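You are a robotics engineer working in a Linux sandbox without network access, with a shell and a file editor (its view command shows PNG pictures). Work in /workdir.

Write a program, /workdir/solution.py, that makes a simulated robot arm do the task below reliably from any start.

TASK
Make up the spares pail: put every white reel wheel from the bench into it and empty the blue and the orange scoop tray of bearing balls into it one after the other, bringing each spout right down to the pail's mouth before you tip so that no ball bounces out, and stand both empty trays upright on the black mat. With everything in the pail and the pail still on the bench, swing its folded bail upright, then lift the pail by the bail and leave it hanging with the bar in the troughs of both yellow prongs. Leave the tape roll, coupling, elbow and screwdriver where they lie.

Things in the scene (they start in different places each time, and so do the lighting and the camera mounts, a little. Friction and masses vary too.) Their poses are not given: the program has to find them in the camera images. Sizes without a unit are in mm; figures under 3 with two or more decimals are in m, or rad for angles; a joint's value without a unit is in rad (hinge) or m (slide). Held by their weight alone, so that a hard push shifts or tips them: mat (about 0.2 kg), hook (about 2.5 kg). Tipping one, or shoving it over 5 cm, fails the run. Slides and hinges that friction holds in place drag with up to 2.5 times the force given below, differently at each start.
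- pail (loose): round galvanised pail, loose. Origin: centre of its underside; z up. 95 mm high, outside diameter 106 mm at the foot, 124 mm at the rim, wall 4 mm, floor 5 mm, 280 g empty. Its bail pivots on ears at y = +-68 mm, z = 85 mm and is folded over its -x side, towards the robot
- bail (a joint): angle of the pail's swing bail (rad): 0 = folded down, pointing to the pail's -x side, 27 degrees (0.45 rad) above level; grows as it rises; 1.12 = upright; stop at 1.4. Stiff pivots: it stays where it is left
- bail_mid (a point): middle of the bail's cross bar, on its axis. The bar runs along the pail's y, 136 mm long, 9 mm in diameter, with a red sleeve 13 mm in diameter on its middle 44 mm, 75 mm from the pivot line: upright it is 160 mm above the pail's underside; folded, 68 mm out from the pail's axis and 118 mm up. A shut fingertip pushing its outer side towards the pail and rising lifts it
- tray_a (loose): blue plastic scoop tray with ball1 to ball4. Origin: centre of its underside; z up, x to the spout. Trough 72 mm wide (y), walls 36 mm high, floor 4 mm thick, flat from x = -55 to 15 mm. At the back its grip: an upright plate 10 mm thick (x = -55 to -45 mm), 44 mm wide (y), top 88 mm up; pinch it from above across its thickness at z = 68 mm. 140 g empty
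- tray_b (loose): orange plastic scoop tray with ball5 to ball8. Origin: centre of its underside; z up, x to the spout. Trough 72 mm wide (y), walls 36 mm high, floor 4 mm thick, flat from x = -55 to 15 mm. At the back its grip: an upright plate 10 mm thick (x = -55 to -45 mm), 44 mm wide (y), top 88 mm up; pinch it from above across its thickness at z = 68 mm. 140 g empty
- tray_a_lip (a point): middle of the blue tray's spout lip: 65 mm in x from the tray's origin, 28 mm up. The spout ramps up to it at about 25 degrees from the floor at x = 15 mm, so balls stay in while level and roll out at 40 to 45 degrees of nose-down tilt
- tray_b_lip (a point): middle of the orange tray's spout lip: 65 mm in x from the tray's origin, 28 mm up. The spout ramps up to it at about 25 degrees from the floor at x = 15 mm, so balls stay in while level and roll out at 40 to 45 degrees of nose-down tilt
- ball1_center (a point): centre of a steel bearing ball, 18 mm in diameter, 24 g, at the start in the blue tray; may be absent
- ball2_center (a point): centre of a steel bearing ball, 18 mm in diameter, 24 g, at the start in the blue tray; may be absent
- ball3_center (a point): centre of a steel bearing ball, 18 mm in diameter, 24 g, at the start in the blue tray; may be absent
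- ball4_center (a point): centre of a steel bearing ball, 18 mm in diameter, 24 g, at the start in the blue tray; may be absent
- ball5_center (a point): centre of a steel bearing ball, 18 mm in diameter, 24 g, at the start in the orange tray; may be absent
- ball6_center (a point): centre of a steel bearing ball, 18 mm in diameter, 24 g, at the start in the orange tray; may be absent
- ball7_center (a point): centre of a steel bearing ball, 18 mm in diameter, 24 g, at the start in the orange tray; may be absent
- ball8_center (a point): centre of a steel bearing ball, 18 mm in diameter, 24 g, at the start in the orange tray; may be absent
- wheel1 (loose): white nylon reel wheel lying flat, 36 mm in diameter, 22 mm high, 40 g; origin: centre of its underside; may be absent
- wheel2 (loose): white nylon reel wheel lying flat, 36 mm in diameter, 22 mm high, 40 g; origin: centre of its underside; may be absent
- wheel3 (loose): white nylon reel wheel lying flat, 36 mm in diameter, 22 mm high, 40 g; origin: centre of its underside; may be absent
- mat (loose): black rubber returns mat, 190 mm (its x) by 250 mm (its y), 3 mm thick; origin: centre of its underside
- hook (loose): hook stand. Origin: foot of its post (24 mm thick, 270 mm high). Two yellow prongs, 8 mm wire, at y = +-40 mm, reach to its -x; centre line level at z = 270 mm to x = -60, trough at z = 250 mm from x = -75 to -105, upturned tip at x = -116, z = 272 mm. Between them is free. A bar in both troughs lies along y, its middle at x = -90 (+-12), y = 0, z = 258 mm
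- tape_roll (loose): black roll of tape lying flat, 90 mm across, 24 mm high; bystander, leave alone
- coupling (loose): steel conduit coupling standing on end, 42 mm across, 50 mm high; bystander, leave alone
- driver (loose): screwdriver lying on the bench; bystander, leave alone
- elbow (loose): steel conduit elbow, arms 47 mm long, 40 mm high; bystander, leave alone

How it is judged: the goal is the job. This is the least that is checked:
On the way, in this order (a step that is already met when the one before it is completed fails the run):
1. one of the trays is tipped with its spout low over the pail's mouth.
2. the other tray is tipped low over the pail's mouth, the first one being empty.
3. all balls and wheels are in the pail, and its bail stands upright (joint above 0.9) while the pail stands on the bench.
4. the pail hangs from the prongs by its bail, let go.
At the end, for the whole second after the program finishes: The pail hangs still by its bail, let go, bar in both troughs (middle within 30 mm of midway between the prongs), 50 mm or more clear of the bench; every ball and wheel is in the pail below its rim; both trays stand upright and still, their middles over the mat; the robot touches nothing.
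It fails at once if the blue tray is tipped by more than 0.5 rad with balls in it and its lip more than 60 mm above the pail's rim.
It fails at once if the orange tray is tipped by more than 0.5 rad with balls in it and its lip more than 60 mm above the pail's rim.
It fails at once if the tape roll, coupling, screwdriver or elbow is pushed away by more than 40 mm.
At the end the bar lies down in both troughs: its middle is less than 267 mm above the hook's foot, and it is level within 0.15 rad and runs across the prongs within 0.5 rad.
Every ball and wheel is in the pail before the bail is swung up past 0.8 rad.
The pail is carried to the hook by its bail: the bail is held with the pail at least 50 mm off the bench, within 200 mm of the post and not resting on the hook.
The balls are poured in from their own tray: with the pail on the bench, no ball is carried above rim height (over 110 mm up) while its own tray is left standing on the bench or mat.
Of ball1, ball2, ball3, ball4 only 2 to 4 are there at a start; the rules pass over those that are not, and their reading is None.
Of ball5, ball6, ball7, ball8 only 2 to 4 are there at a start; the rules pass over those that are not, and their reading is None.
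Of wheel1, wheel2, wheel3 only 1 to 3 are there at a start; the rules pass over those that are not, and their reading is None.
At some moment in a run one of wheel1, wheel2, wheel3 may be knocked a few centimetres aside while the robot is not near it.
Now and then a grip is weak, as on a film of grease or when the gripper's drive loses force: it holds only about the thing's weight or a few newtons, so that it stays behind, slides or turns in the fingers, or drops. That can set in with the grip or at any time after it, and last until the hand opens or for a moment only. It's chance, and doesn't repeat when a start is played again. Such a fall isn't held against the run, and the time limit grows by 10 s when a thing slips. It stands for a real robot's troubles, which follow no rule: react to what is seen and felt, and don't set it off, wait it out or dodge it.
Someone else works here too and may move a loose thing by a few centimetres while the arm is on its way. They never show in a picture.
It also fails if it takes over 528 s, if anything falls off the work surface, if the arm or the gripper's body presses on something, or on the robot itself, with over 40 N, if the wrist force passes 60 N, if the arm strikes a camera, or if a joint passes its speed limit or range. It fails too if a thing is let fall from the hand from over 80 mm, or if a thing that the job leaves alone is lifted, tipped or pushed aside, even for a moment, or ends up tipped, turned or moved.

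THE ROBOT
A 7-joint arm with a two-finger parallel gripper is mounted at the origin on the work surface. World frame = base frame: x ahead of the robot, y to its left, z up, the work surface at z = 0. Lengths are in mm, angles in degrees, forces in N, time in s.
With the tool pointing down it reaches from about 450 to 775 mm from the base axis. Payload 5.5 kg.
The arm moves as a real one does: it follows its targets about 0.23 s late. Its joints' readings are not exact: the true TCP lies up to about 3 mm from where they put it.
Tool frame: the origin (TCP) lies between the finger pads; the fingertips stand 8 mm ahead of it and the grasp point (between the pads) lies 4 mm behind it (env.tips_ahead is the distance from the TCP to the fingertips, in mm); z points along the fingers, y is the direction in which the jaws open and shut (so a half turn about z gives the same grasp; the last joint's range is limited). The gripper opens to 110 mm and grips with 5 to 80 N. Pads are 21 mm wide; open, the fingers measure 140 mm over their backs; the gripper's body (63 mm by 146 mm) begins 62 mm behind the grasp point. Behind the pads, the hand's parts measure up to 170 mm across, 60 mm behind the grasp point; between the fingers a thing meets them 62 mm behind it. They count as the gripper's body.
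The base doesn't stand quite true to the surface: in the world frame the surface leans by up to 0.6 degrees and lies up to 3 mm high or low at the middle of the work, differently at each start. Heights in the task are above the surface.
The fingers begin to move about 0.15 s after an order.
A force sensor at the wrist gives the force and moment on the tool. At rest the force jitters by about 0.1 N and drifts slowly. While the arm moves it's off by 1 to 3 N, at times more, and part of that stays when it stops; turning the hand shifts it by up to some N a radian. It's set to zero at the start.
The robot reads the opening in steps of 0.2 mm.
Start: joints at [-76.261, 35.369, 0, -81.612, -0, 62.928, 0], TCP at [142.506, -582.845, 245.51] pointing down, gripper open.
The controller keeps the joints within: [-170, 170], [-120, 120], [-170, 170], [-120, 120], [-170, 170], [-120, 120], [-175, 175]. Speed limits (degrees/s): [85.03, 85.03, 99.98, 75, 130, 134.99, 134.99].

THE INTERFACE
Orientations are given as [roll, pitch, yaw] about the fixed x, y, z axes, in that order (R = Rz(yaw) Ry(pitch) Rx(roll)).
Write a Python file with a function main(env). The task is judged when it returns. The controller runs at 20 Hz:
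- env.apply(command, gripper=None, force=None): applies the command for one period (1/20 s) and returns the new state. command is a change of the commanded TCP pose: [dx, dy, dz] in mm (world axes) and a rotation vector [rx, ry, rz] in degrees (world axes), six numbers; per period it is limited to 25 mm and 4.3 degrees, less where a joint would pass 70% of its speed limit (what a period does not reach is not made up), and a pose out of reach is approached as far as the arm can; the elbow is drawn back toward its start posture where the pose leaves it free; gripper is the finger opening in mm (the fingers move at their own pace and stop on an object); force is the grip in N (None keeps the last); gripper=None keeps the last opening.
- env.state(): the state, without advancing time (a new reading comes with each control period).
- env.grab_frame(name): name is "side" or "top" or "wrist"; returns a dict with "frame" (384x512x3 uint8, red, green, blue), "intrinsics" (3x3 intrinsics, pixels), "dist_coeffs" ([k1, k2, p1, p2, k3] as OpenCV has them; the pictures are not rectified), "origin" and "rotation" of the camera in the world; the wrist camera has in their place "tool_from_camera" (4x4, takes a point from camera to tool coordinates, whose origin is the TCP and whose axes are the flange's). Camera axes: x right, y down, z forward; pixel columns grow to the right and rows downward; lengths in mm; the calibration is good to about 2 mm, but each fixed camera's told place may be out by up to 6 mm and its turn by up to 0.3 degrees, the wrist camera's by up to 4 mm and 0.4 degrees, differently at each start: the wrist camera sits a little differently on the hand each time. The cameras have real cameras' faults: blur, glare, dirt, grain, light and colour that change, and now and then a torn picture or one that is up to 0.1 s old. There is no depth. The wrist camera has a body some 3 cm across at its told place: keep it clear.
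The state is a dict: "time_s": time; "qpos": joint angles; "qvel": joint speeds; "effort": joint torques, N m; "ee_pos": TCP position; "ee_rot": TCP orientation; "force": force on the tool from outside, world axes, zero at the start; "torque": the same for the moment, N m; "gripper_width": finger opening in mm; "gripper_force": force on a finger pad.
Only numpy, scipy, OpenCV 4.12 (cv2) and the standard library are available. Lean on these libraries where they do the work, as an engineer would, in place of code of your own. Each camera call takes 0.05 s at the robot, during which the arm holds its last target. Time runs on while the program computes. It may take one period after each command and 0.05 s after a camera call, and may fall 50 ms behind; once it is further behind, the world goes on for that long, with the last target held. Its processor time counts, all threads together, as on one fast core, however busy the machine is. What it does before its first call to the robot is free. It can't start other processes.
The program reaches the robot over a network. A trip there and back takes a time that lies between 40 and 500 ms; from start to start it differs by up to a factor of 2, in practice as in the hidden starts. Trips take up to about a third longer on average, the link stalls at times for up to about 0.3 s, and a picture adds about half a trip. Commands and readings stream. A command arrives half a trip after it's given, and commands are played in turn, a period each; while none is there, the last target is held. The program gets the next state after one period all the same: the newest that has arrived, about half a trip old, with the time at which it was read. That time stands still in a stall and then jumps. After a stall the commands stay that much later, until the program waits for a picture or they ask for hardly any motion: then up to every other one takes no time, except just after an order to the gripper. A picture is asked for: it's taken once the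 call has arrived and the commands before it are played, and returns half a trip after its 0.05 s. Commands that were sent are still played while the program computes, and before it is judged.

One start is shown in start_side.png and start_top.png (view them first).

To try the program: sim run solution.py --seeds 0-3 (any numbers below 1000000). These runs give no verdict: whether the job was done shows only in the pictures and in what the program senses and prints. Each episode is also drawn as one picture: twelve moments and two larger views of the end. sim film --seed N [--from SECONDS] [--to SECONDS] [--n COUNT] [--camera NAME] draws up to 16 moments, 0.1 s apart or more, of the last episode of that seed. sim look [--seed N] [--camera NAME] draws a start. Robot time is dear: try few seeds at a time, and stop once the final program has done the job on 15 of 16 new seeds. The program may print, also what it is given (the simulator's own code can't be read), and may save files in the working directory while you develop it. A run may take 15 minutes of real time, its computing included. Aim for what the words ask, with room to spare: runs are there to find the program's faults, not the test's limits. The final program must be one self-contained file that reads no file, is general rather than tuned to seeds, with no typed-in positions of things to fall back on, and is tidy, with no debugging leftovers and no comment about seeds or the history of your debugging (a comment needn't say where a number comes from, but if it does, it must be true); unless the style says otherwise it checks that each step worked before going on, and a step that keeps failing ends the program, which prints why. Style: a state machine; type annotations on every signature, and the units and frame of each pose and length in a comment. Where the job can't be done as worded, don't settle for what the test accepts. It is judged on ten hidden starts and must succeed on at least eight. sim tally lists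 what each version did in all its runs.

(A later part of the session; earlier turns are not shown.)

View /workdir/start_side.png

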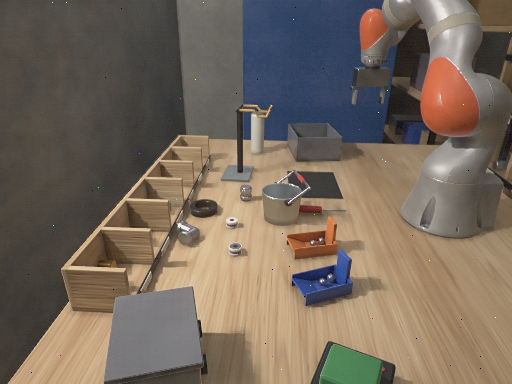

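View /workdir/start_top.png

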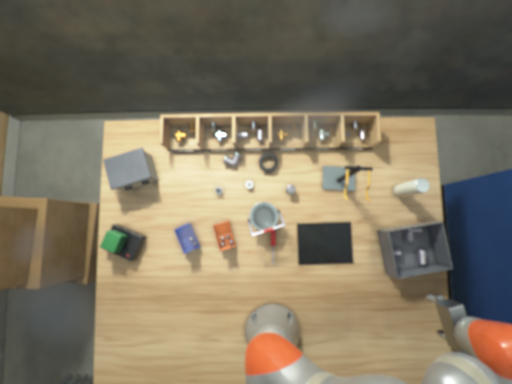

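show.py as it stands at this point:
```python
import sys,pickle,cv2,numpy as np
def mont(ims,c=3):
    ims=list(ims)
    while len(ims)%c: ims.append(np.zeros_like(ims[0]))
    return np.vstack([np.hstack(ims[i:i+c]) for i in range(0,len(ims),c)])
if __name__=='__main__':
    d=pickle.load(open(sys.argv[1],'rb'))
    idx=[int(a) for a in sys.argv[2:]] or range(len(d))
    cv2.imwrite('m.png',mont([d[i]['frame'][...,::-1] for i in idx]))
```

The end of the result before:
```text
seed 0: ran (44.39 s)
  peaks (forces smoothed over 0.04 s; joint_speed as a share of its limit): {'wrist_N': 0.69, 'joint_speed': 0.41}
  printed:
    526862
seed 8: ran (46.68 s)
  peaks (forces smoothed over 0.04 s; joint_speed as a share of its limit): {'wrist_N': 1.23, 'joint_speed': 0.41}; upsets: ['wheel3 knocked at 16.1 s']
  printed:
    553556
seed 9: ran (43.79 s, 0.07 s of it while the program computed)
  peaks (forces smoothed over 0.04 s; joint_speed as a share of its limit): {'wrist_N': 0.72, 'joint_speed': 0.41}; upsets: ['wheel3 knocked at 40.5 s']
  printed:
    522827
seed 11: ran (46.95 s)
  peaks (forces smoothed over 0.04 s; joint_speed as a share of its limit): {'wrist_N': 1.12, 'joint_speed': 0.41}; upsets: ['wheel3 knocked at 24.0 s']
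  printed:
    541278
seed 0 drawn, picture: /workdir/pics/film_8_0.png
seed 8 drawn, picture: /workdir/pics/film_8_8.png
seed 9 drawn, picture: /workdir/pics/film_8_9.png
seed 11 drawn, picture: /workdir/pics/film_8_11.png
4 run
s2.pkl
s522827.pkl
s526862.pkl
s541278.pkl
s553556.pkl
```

```bash
cd /workdir; mv data/s2.pkl data/old.pkl; cd data; mv s526862.pkl s0.pkl; mv s553556.pkl s8.pkl; mv s522827.pkl s9.pkl; mv s541278.pkl s11.pkl; cd ..; python3 -c "
import cv2,pickle
from show import mont
for n,ss in (('m',(0,8)),('m2',(9,11))):
  cv2.imwrite(n+'.png',mont([f['frame'][...,::-1] for s in ss for f in pickle.load(open(f'data/s{s}.pkl','rb'))[2:]],4))
"
```

View /workdir/m.png

View /workdir/m2.png

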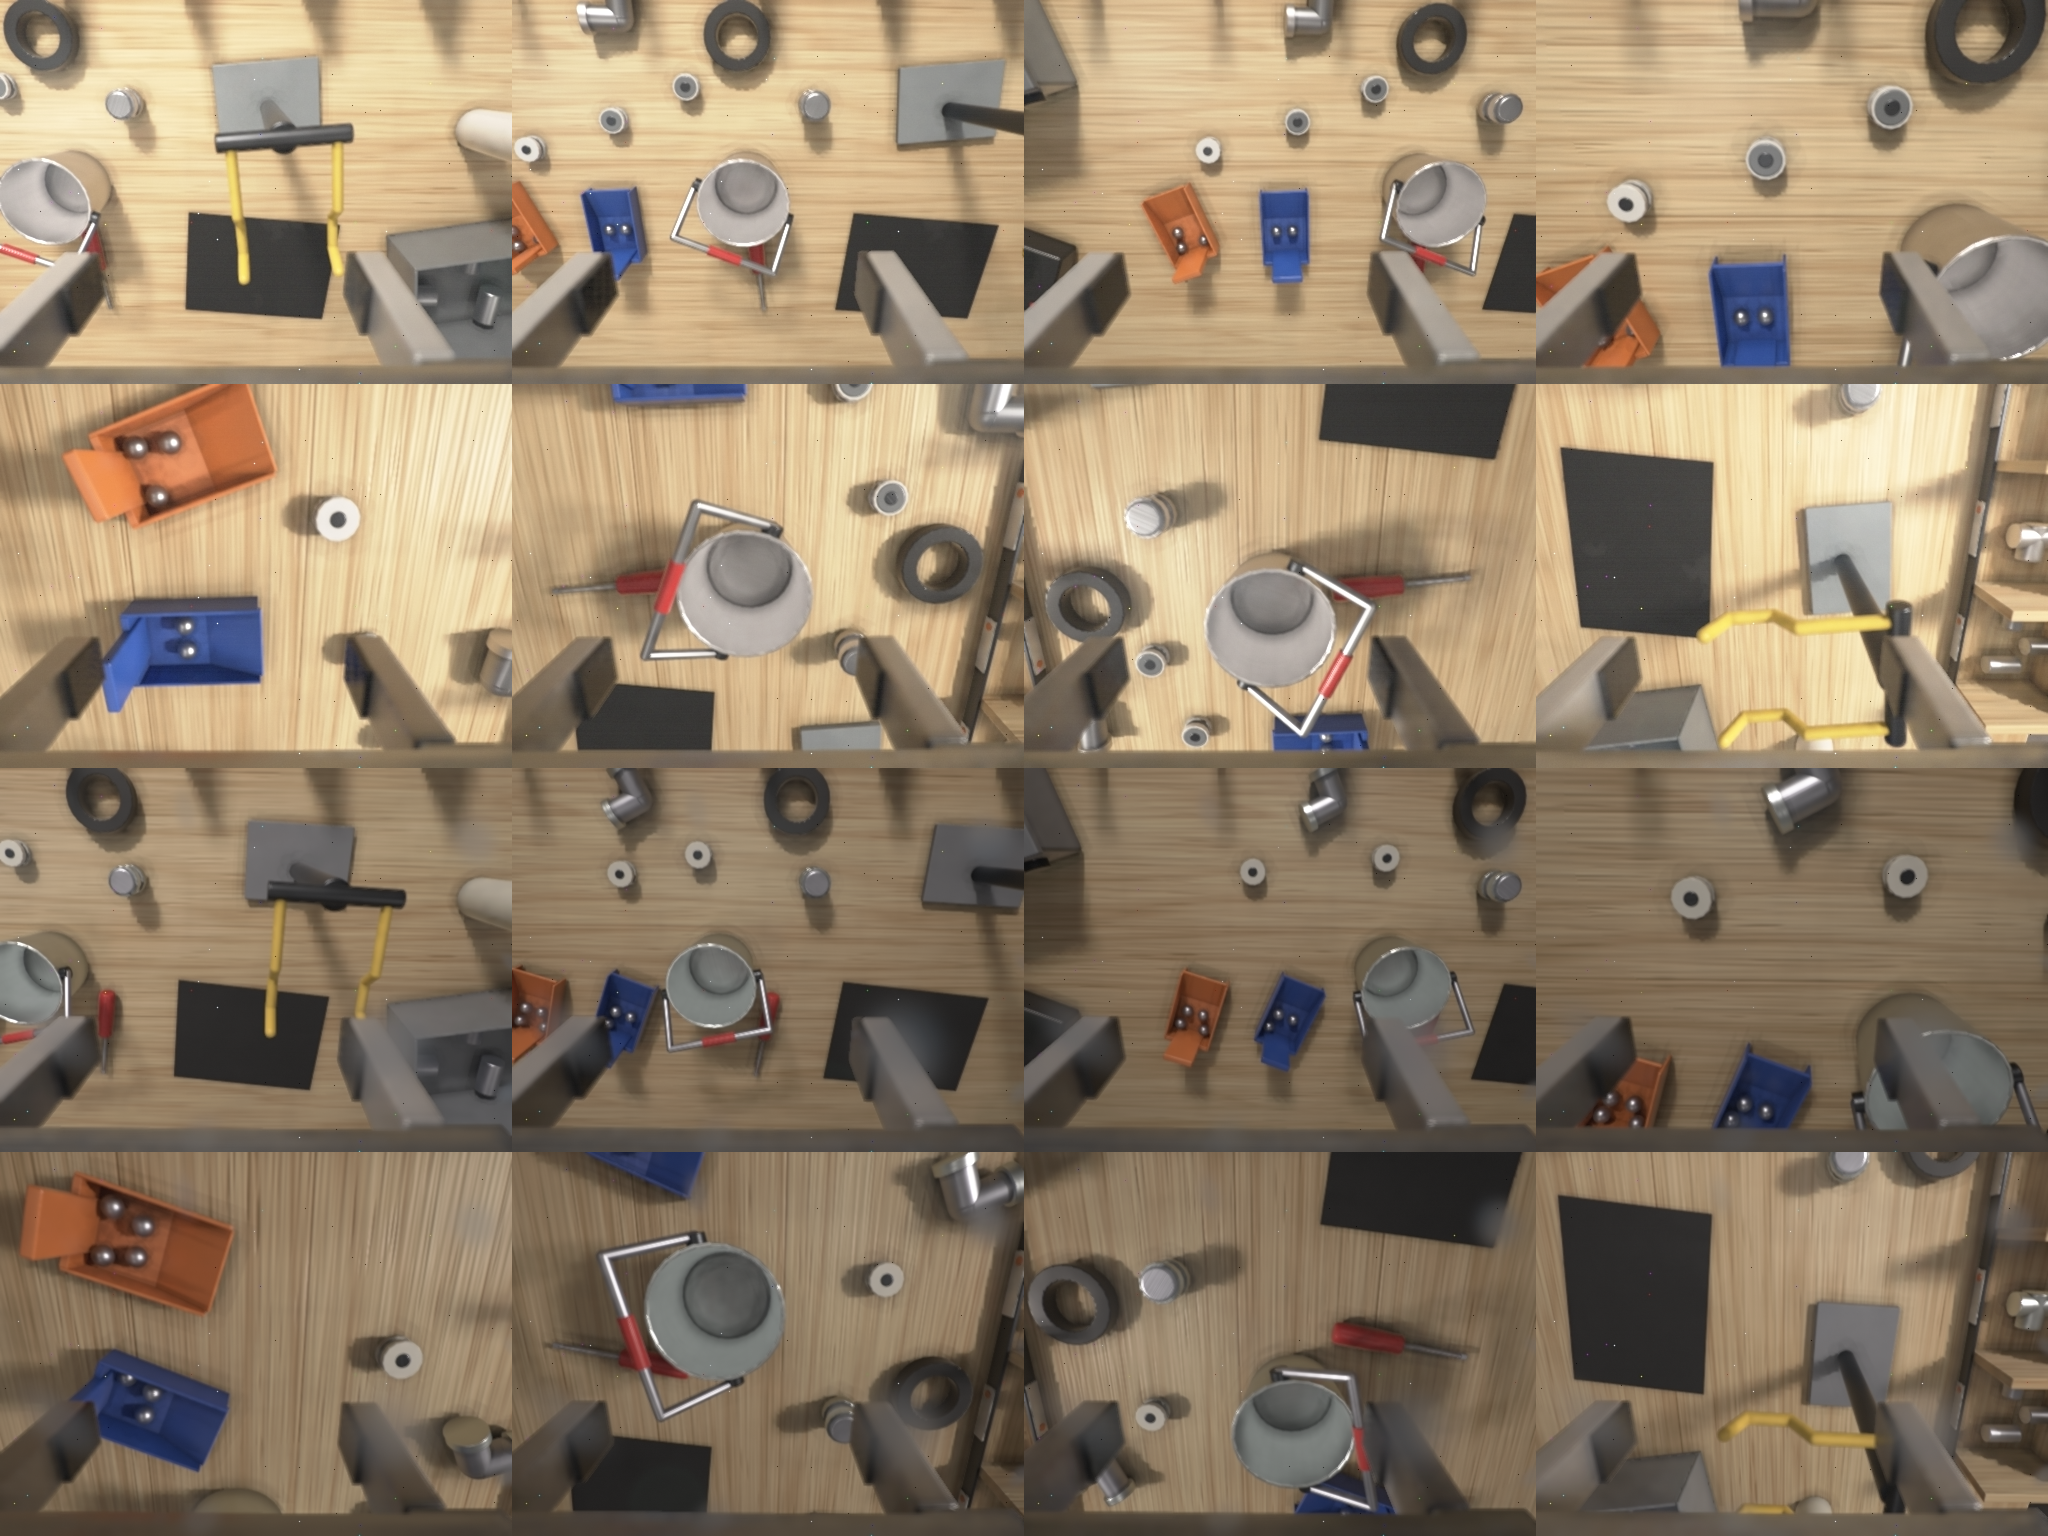

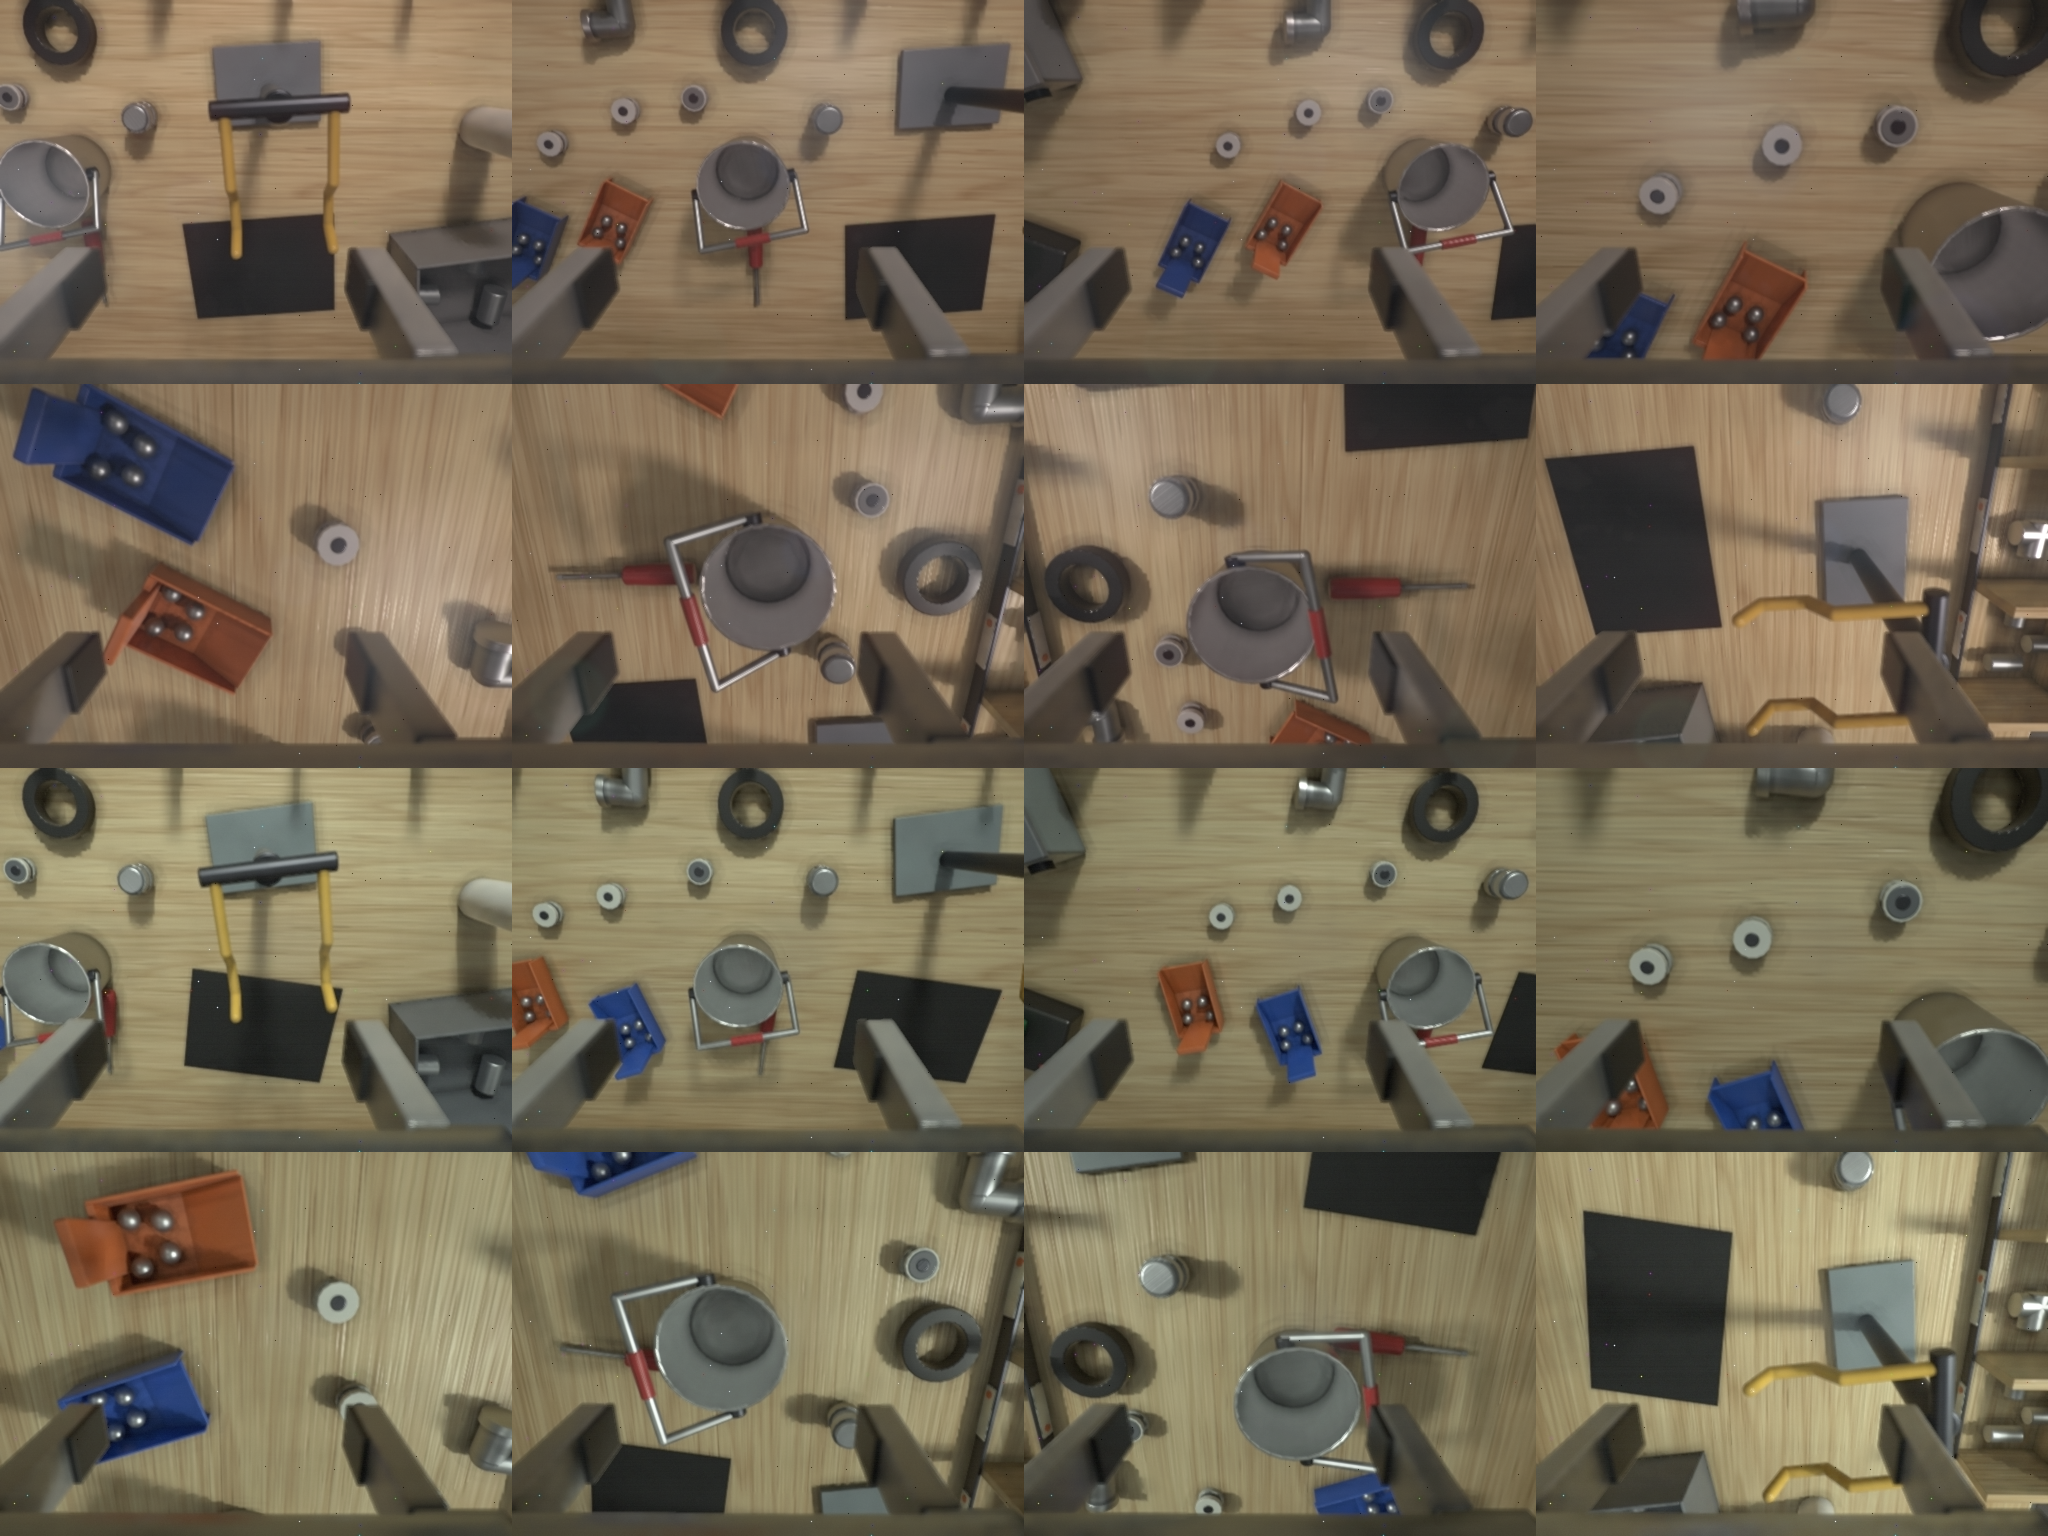

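```bash
cd /workdir; cat > feat.py <<'E'
import cv2,pickle,numpy as np
from show import mont
ims=[]
for s,i in (('s0',3),('s8',3),('s9',4),('s11',2),('old',6)):
    f=pickle.load(open(f'data/{s}.pkl','rb'))[i]['frame']
    g=cv2.medianBlur(f,3).astype(np.float32)
    L=np.log(g+12); 
    rb=L[...,0]-L[...,2]; rg=L[...,0]-L[...,1]; gb=L[...,1]-L[...,2]
    print(s,np.median(rb),np.median(rg),np.median(gb))
    v=lambda a,k:cv2.cvtColor(np.clip(128+k*(a-np.median(a)),0,255).astype(np.uint8),cv2.COLOR_GRAY2BGR)
    ims+=[f[...,::-1],v(rb,200),v(rg,300),v(gb,300)]
cv2.imwrite('m.png',mont(ims,4))
z=[]
for s,i,(x,y) in (('s0',5,(354,107)),('s0',5,(230,160)),('s9',5,(360,127)),('s11',5,(365,133)),('s9',7,(360,115)),('s9',4,(356,100)),('s9',8,(146,270)),('s9',3,(315,118))):
    f=pickle.load(open(f'data/{s}.pkl','rb'))[i]['frame']
    z.append(cv2.resize(f[y-35:y+35,x-35:x+35,::-1],None,fx=5,fy=5,interpolation=cv2.INTER_CUBIC))
cv2.imwrite('m2.png',mont(z,4))
E
python3 feat.py
```

View /workdir/m.png

View /workdir/m2.png

```text
s0 0.34796667 0.124052525 0.2264533
s8 0.33647203 0.13259792 0.20252419
s9 0.351398 0.14069986 0.20875502
s11 0.29898167 0.052992344 0.24640036
old 0.3254223 0.09449053 0.22533894
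```

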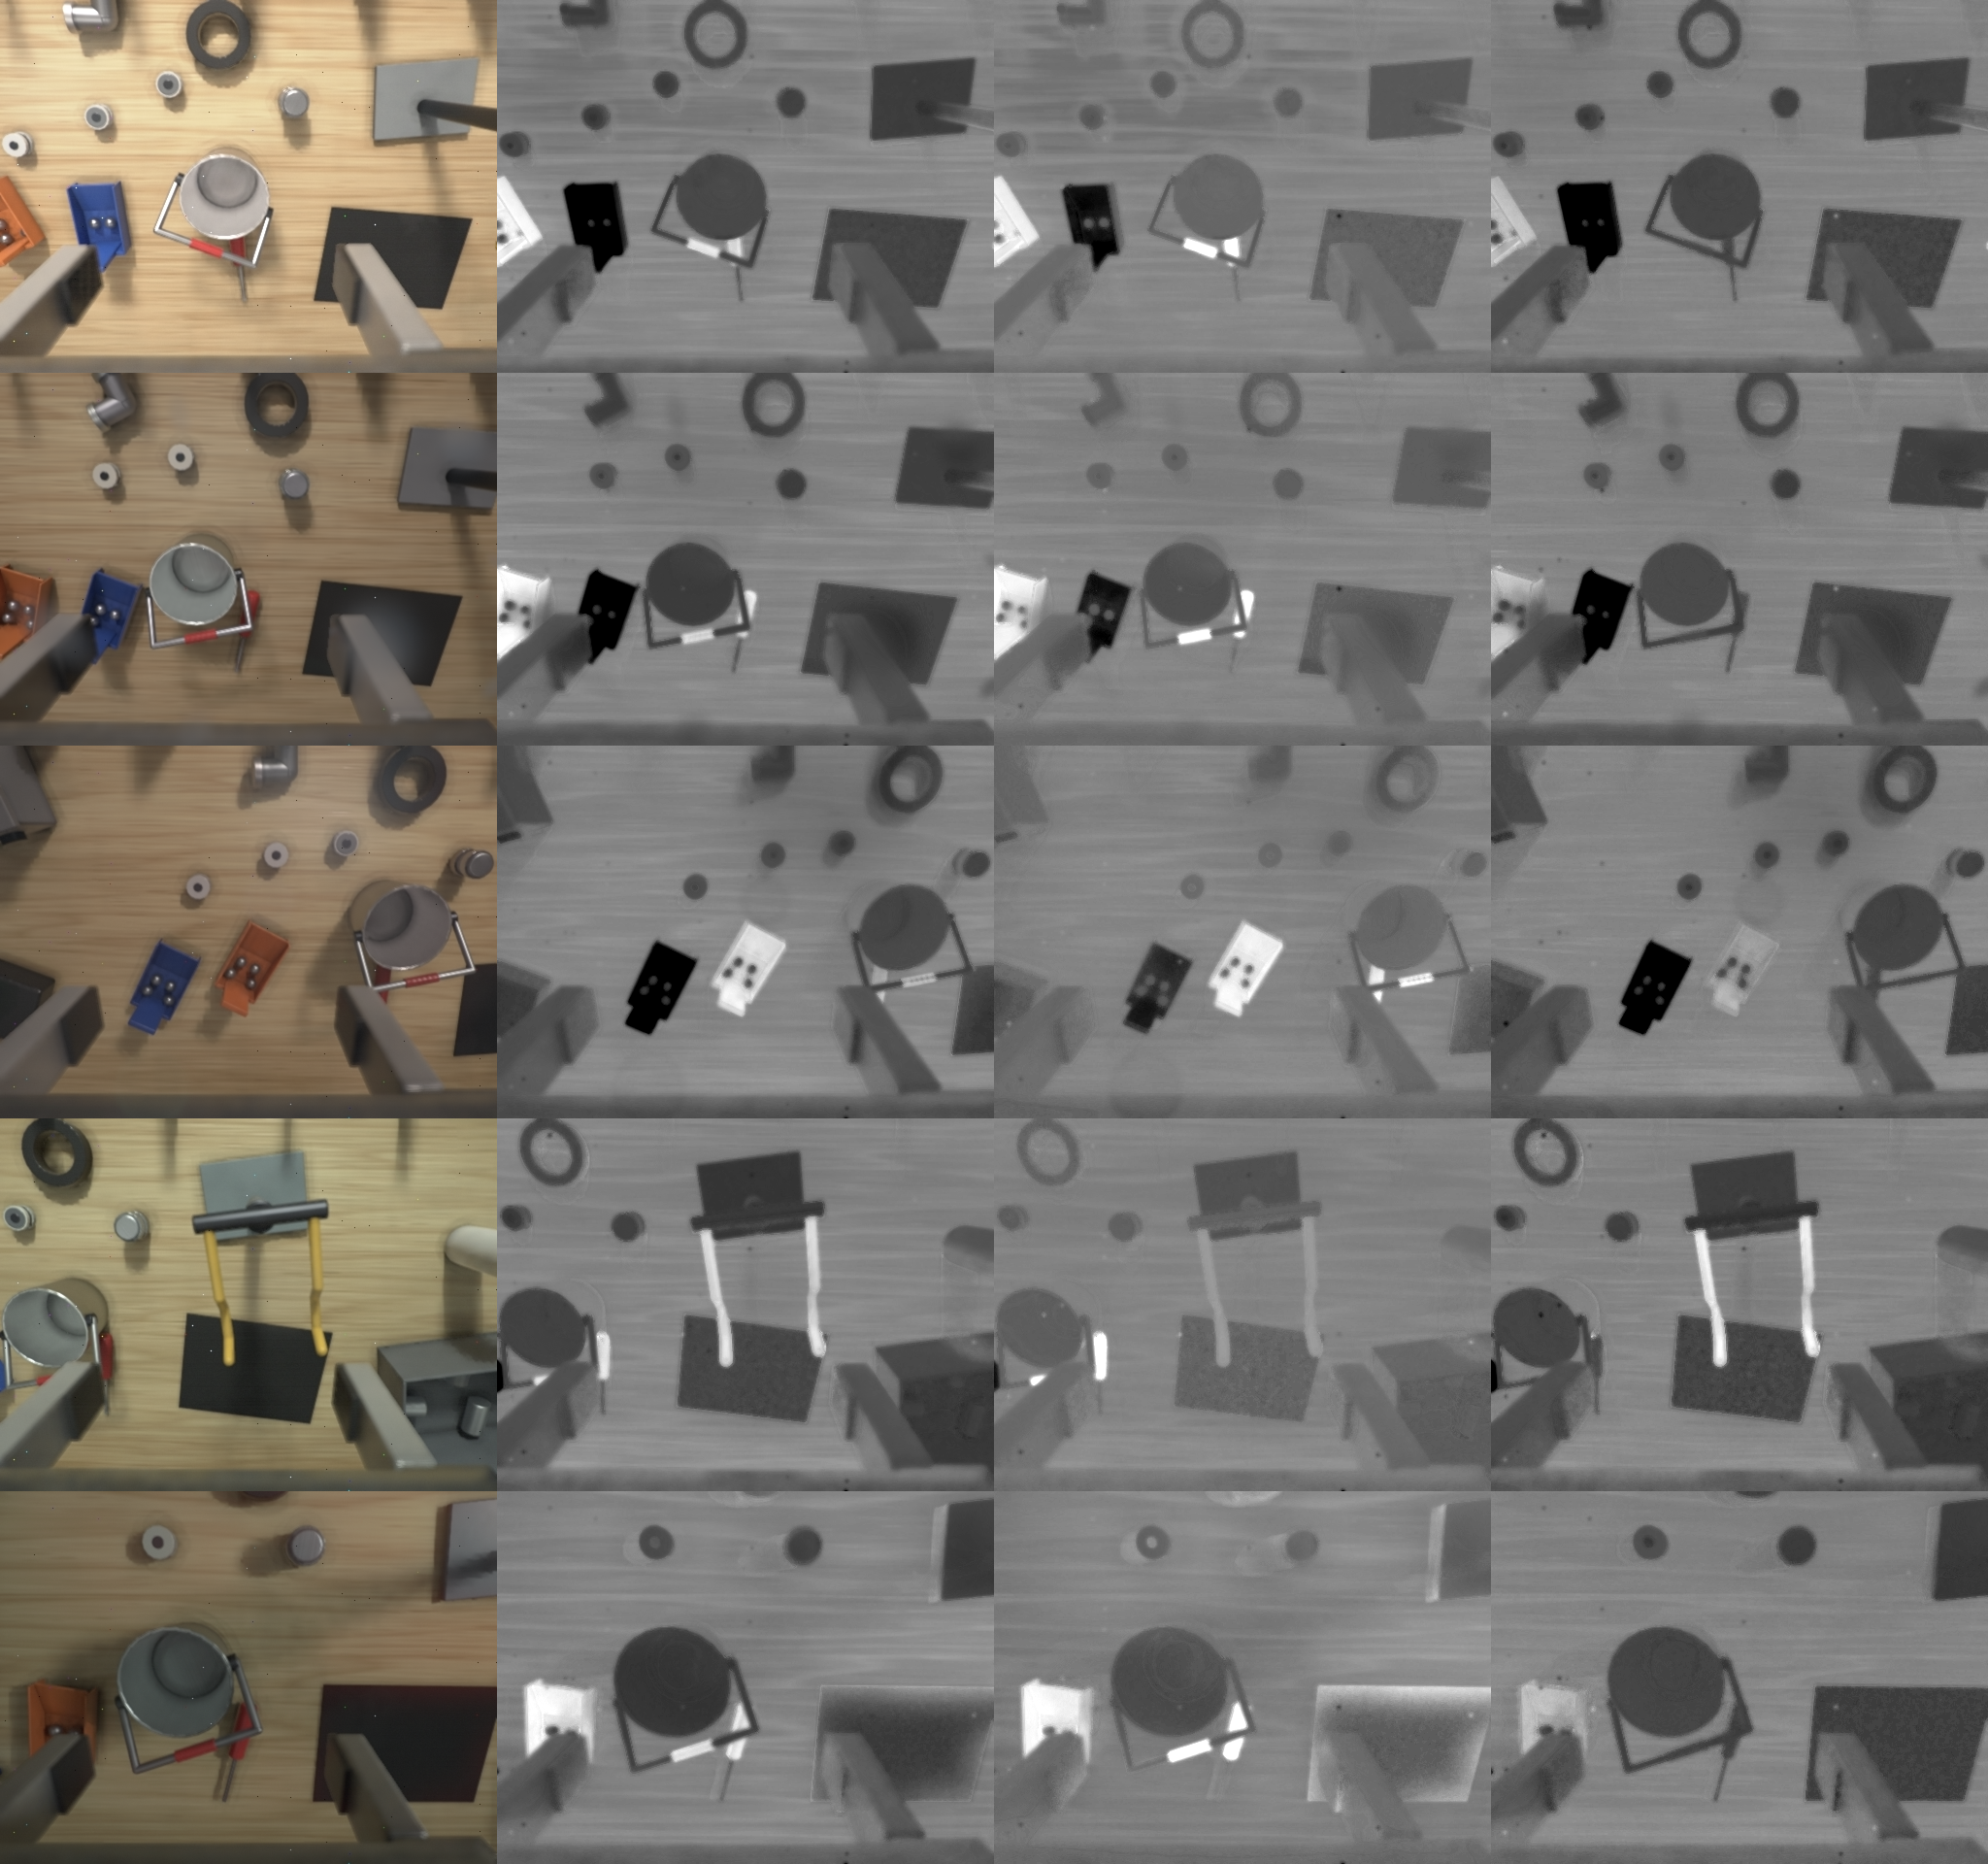

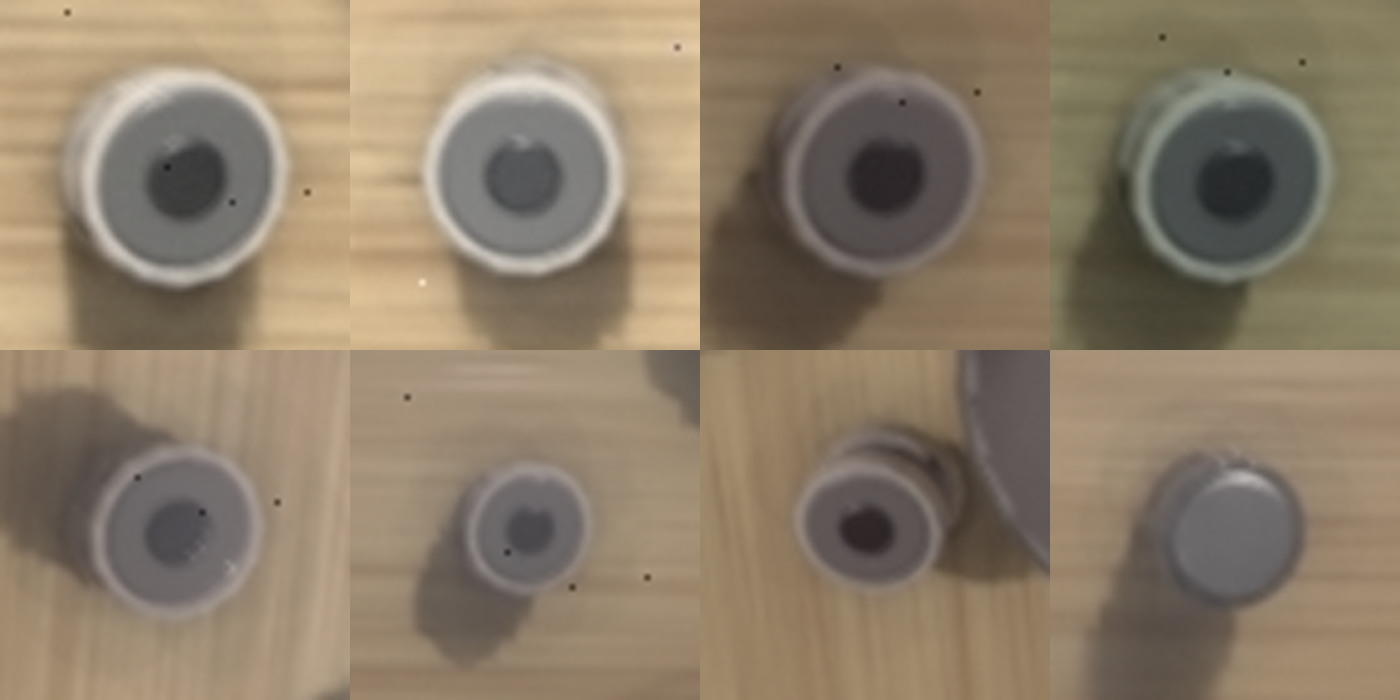

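```bash
cd /workdir; python3 - <<'E'
import cv2,pickle,numpy as np
from show import mont
z=[cv2.resize(pickle.load(open(f'data/{s}.pkl','rb'))[0]['frame'][175:320,230:375,::-1],None,fx=5,fy=5,interpolation=cv2.INTER_CUBIC) for s in ('s0','old','s11')]
cv2.imwrite('m2.png',mont(z,3))
E
cat > ik.py <<'E'
import numpy as np
from scipy.spatial.transform import Rotation as Ro
from scipy.optimize import least_squares
def fk(q):
    T=np.eye(4)
    for a,ax,d in zip(q,'zyzyzyz',(0,360,0,420,0,400,0)):
        M=np.eye(4);M[2,3]=d; T=T@M
        M=np.eye(4);M[:3,:3]=Ro.from_euler(ax,-a if d==420 else a,degrees=True).as_matrix();T=T@M
    M=np.eye(4);M[2,3]=275.5
    return T@M
def ik(p,R):
    f=lambda q:np.r_[fk(q)[:3,3]-p,300*Ro.from_matrix(fk(q)[:3,:3]@R.T).as_rotvec(),q[2]]
    r=least_squares(f,[0,35,0,-80,0,60,0]);return r.x.round(),round(r.cost,1)
print(fk([-76.261,35.369,0,-81.612,0,62.928,0]).round(2))
for px in (520,600):
 for d in (-90,-105,-120):
  for t in (58,):
    Rt=Ro.from_euler('ZY',[d,t],degrees=True).as_matrix()
    p=np.array([px,0,110])+Rt@[-115,0,36]
    print(px,d,ik(p,Rt@Ro.from_euler('xyz',[180,0,270],degrees=True).as_matrix()))
E
python3 ik.py
```

View /workdir/m2.png

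```text
[[-2.4000e-01  9.7000e-01  0.0000e+00  1.4250e+02]
 [ 9.7000e-01  2.4000e-01 -0.0000e+00 -5.8285e+02]
 [-0.0000e+00  0.0000e+00 -1.0000e+00  2.4551e+02]
 [ 0.0000e+00  0.0000e+00  0.0000e+00  1.0000e+00]]
520 -90 (array([-21.,  43.,  -0., -94.,  53.,  80., -50.]), np.float64(0.0))
520 -105 (array([ -23.,   39.,   -0., -104.,   64.,   70.,  -50.]), np.float64(0.0))
520 -120 (array([ -23.,   34.,    0., -113.,   77.,   60.,  -51.]), np.float64(0.0))
600 -90 (array([-19.,  51.,   0., -79.,  54.,  83., -42.]), np.float64(0.0))
600 -105 (array([-20.,  45.,  -0., -90.,  63.,  71., -42.]), np.float64(0.0))
600 -120 (array([ -19.,   40.,   -0., -100.,   75.,   60.,  -43.]), np.float64(0.0))
```

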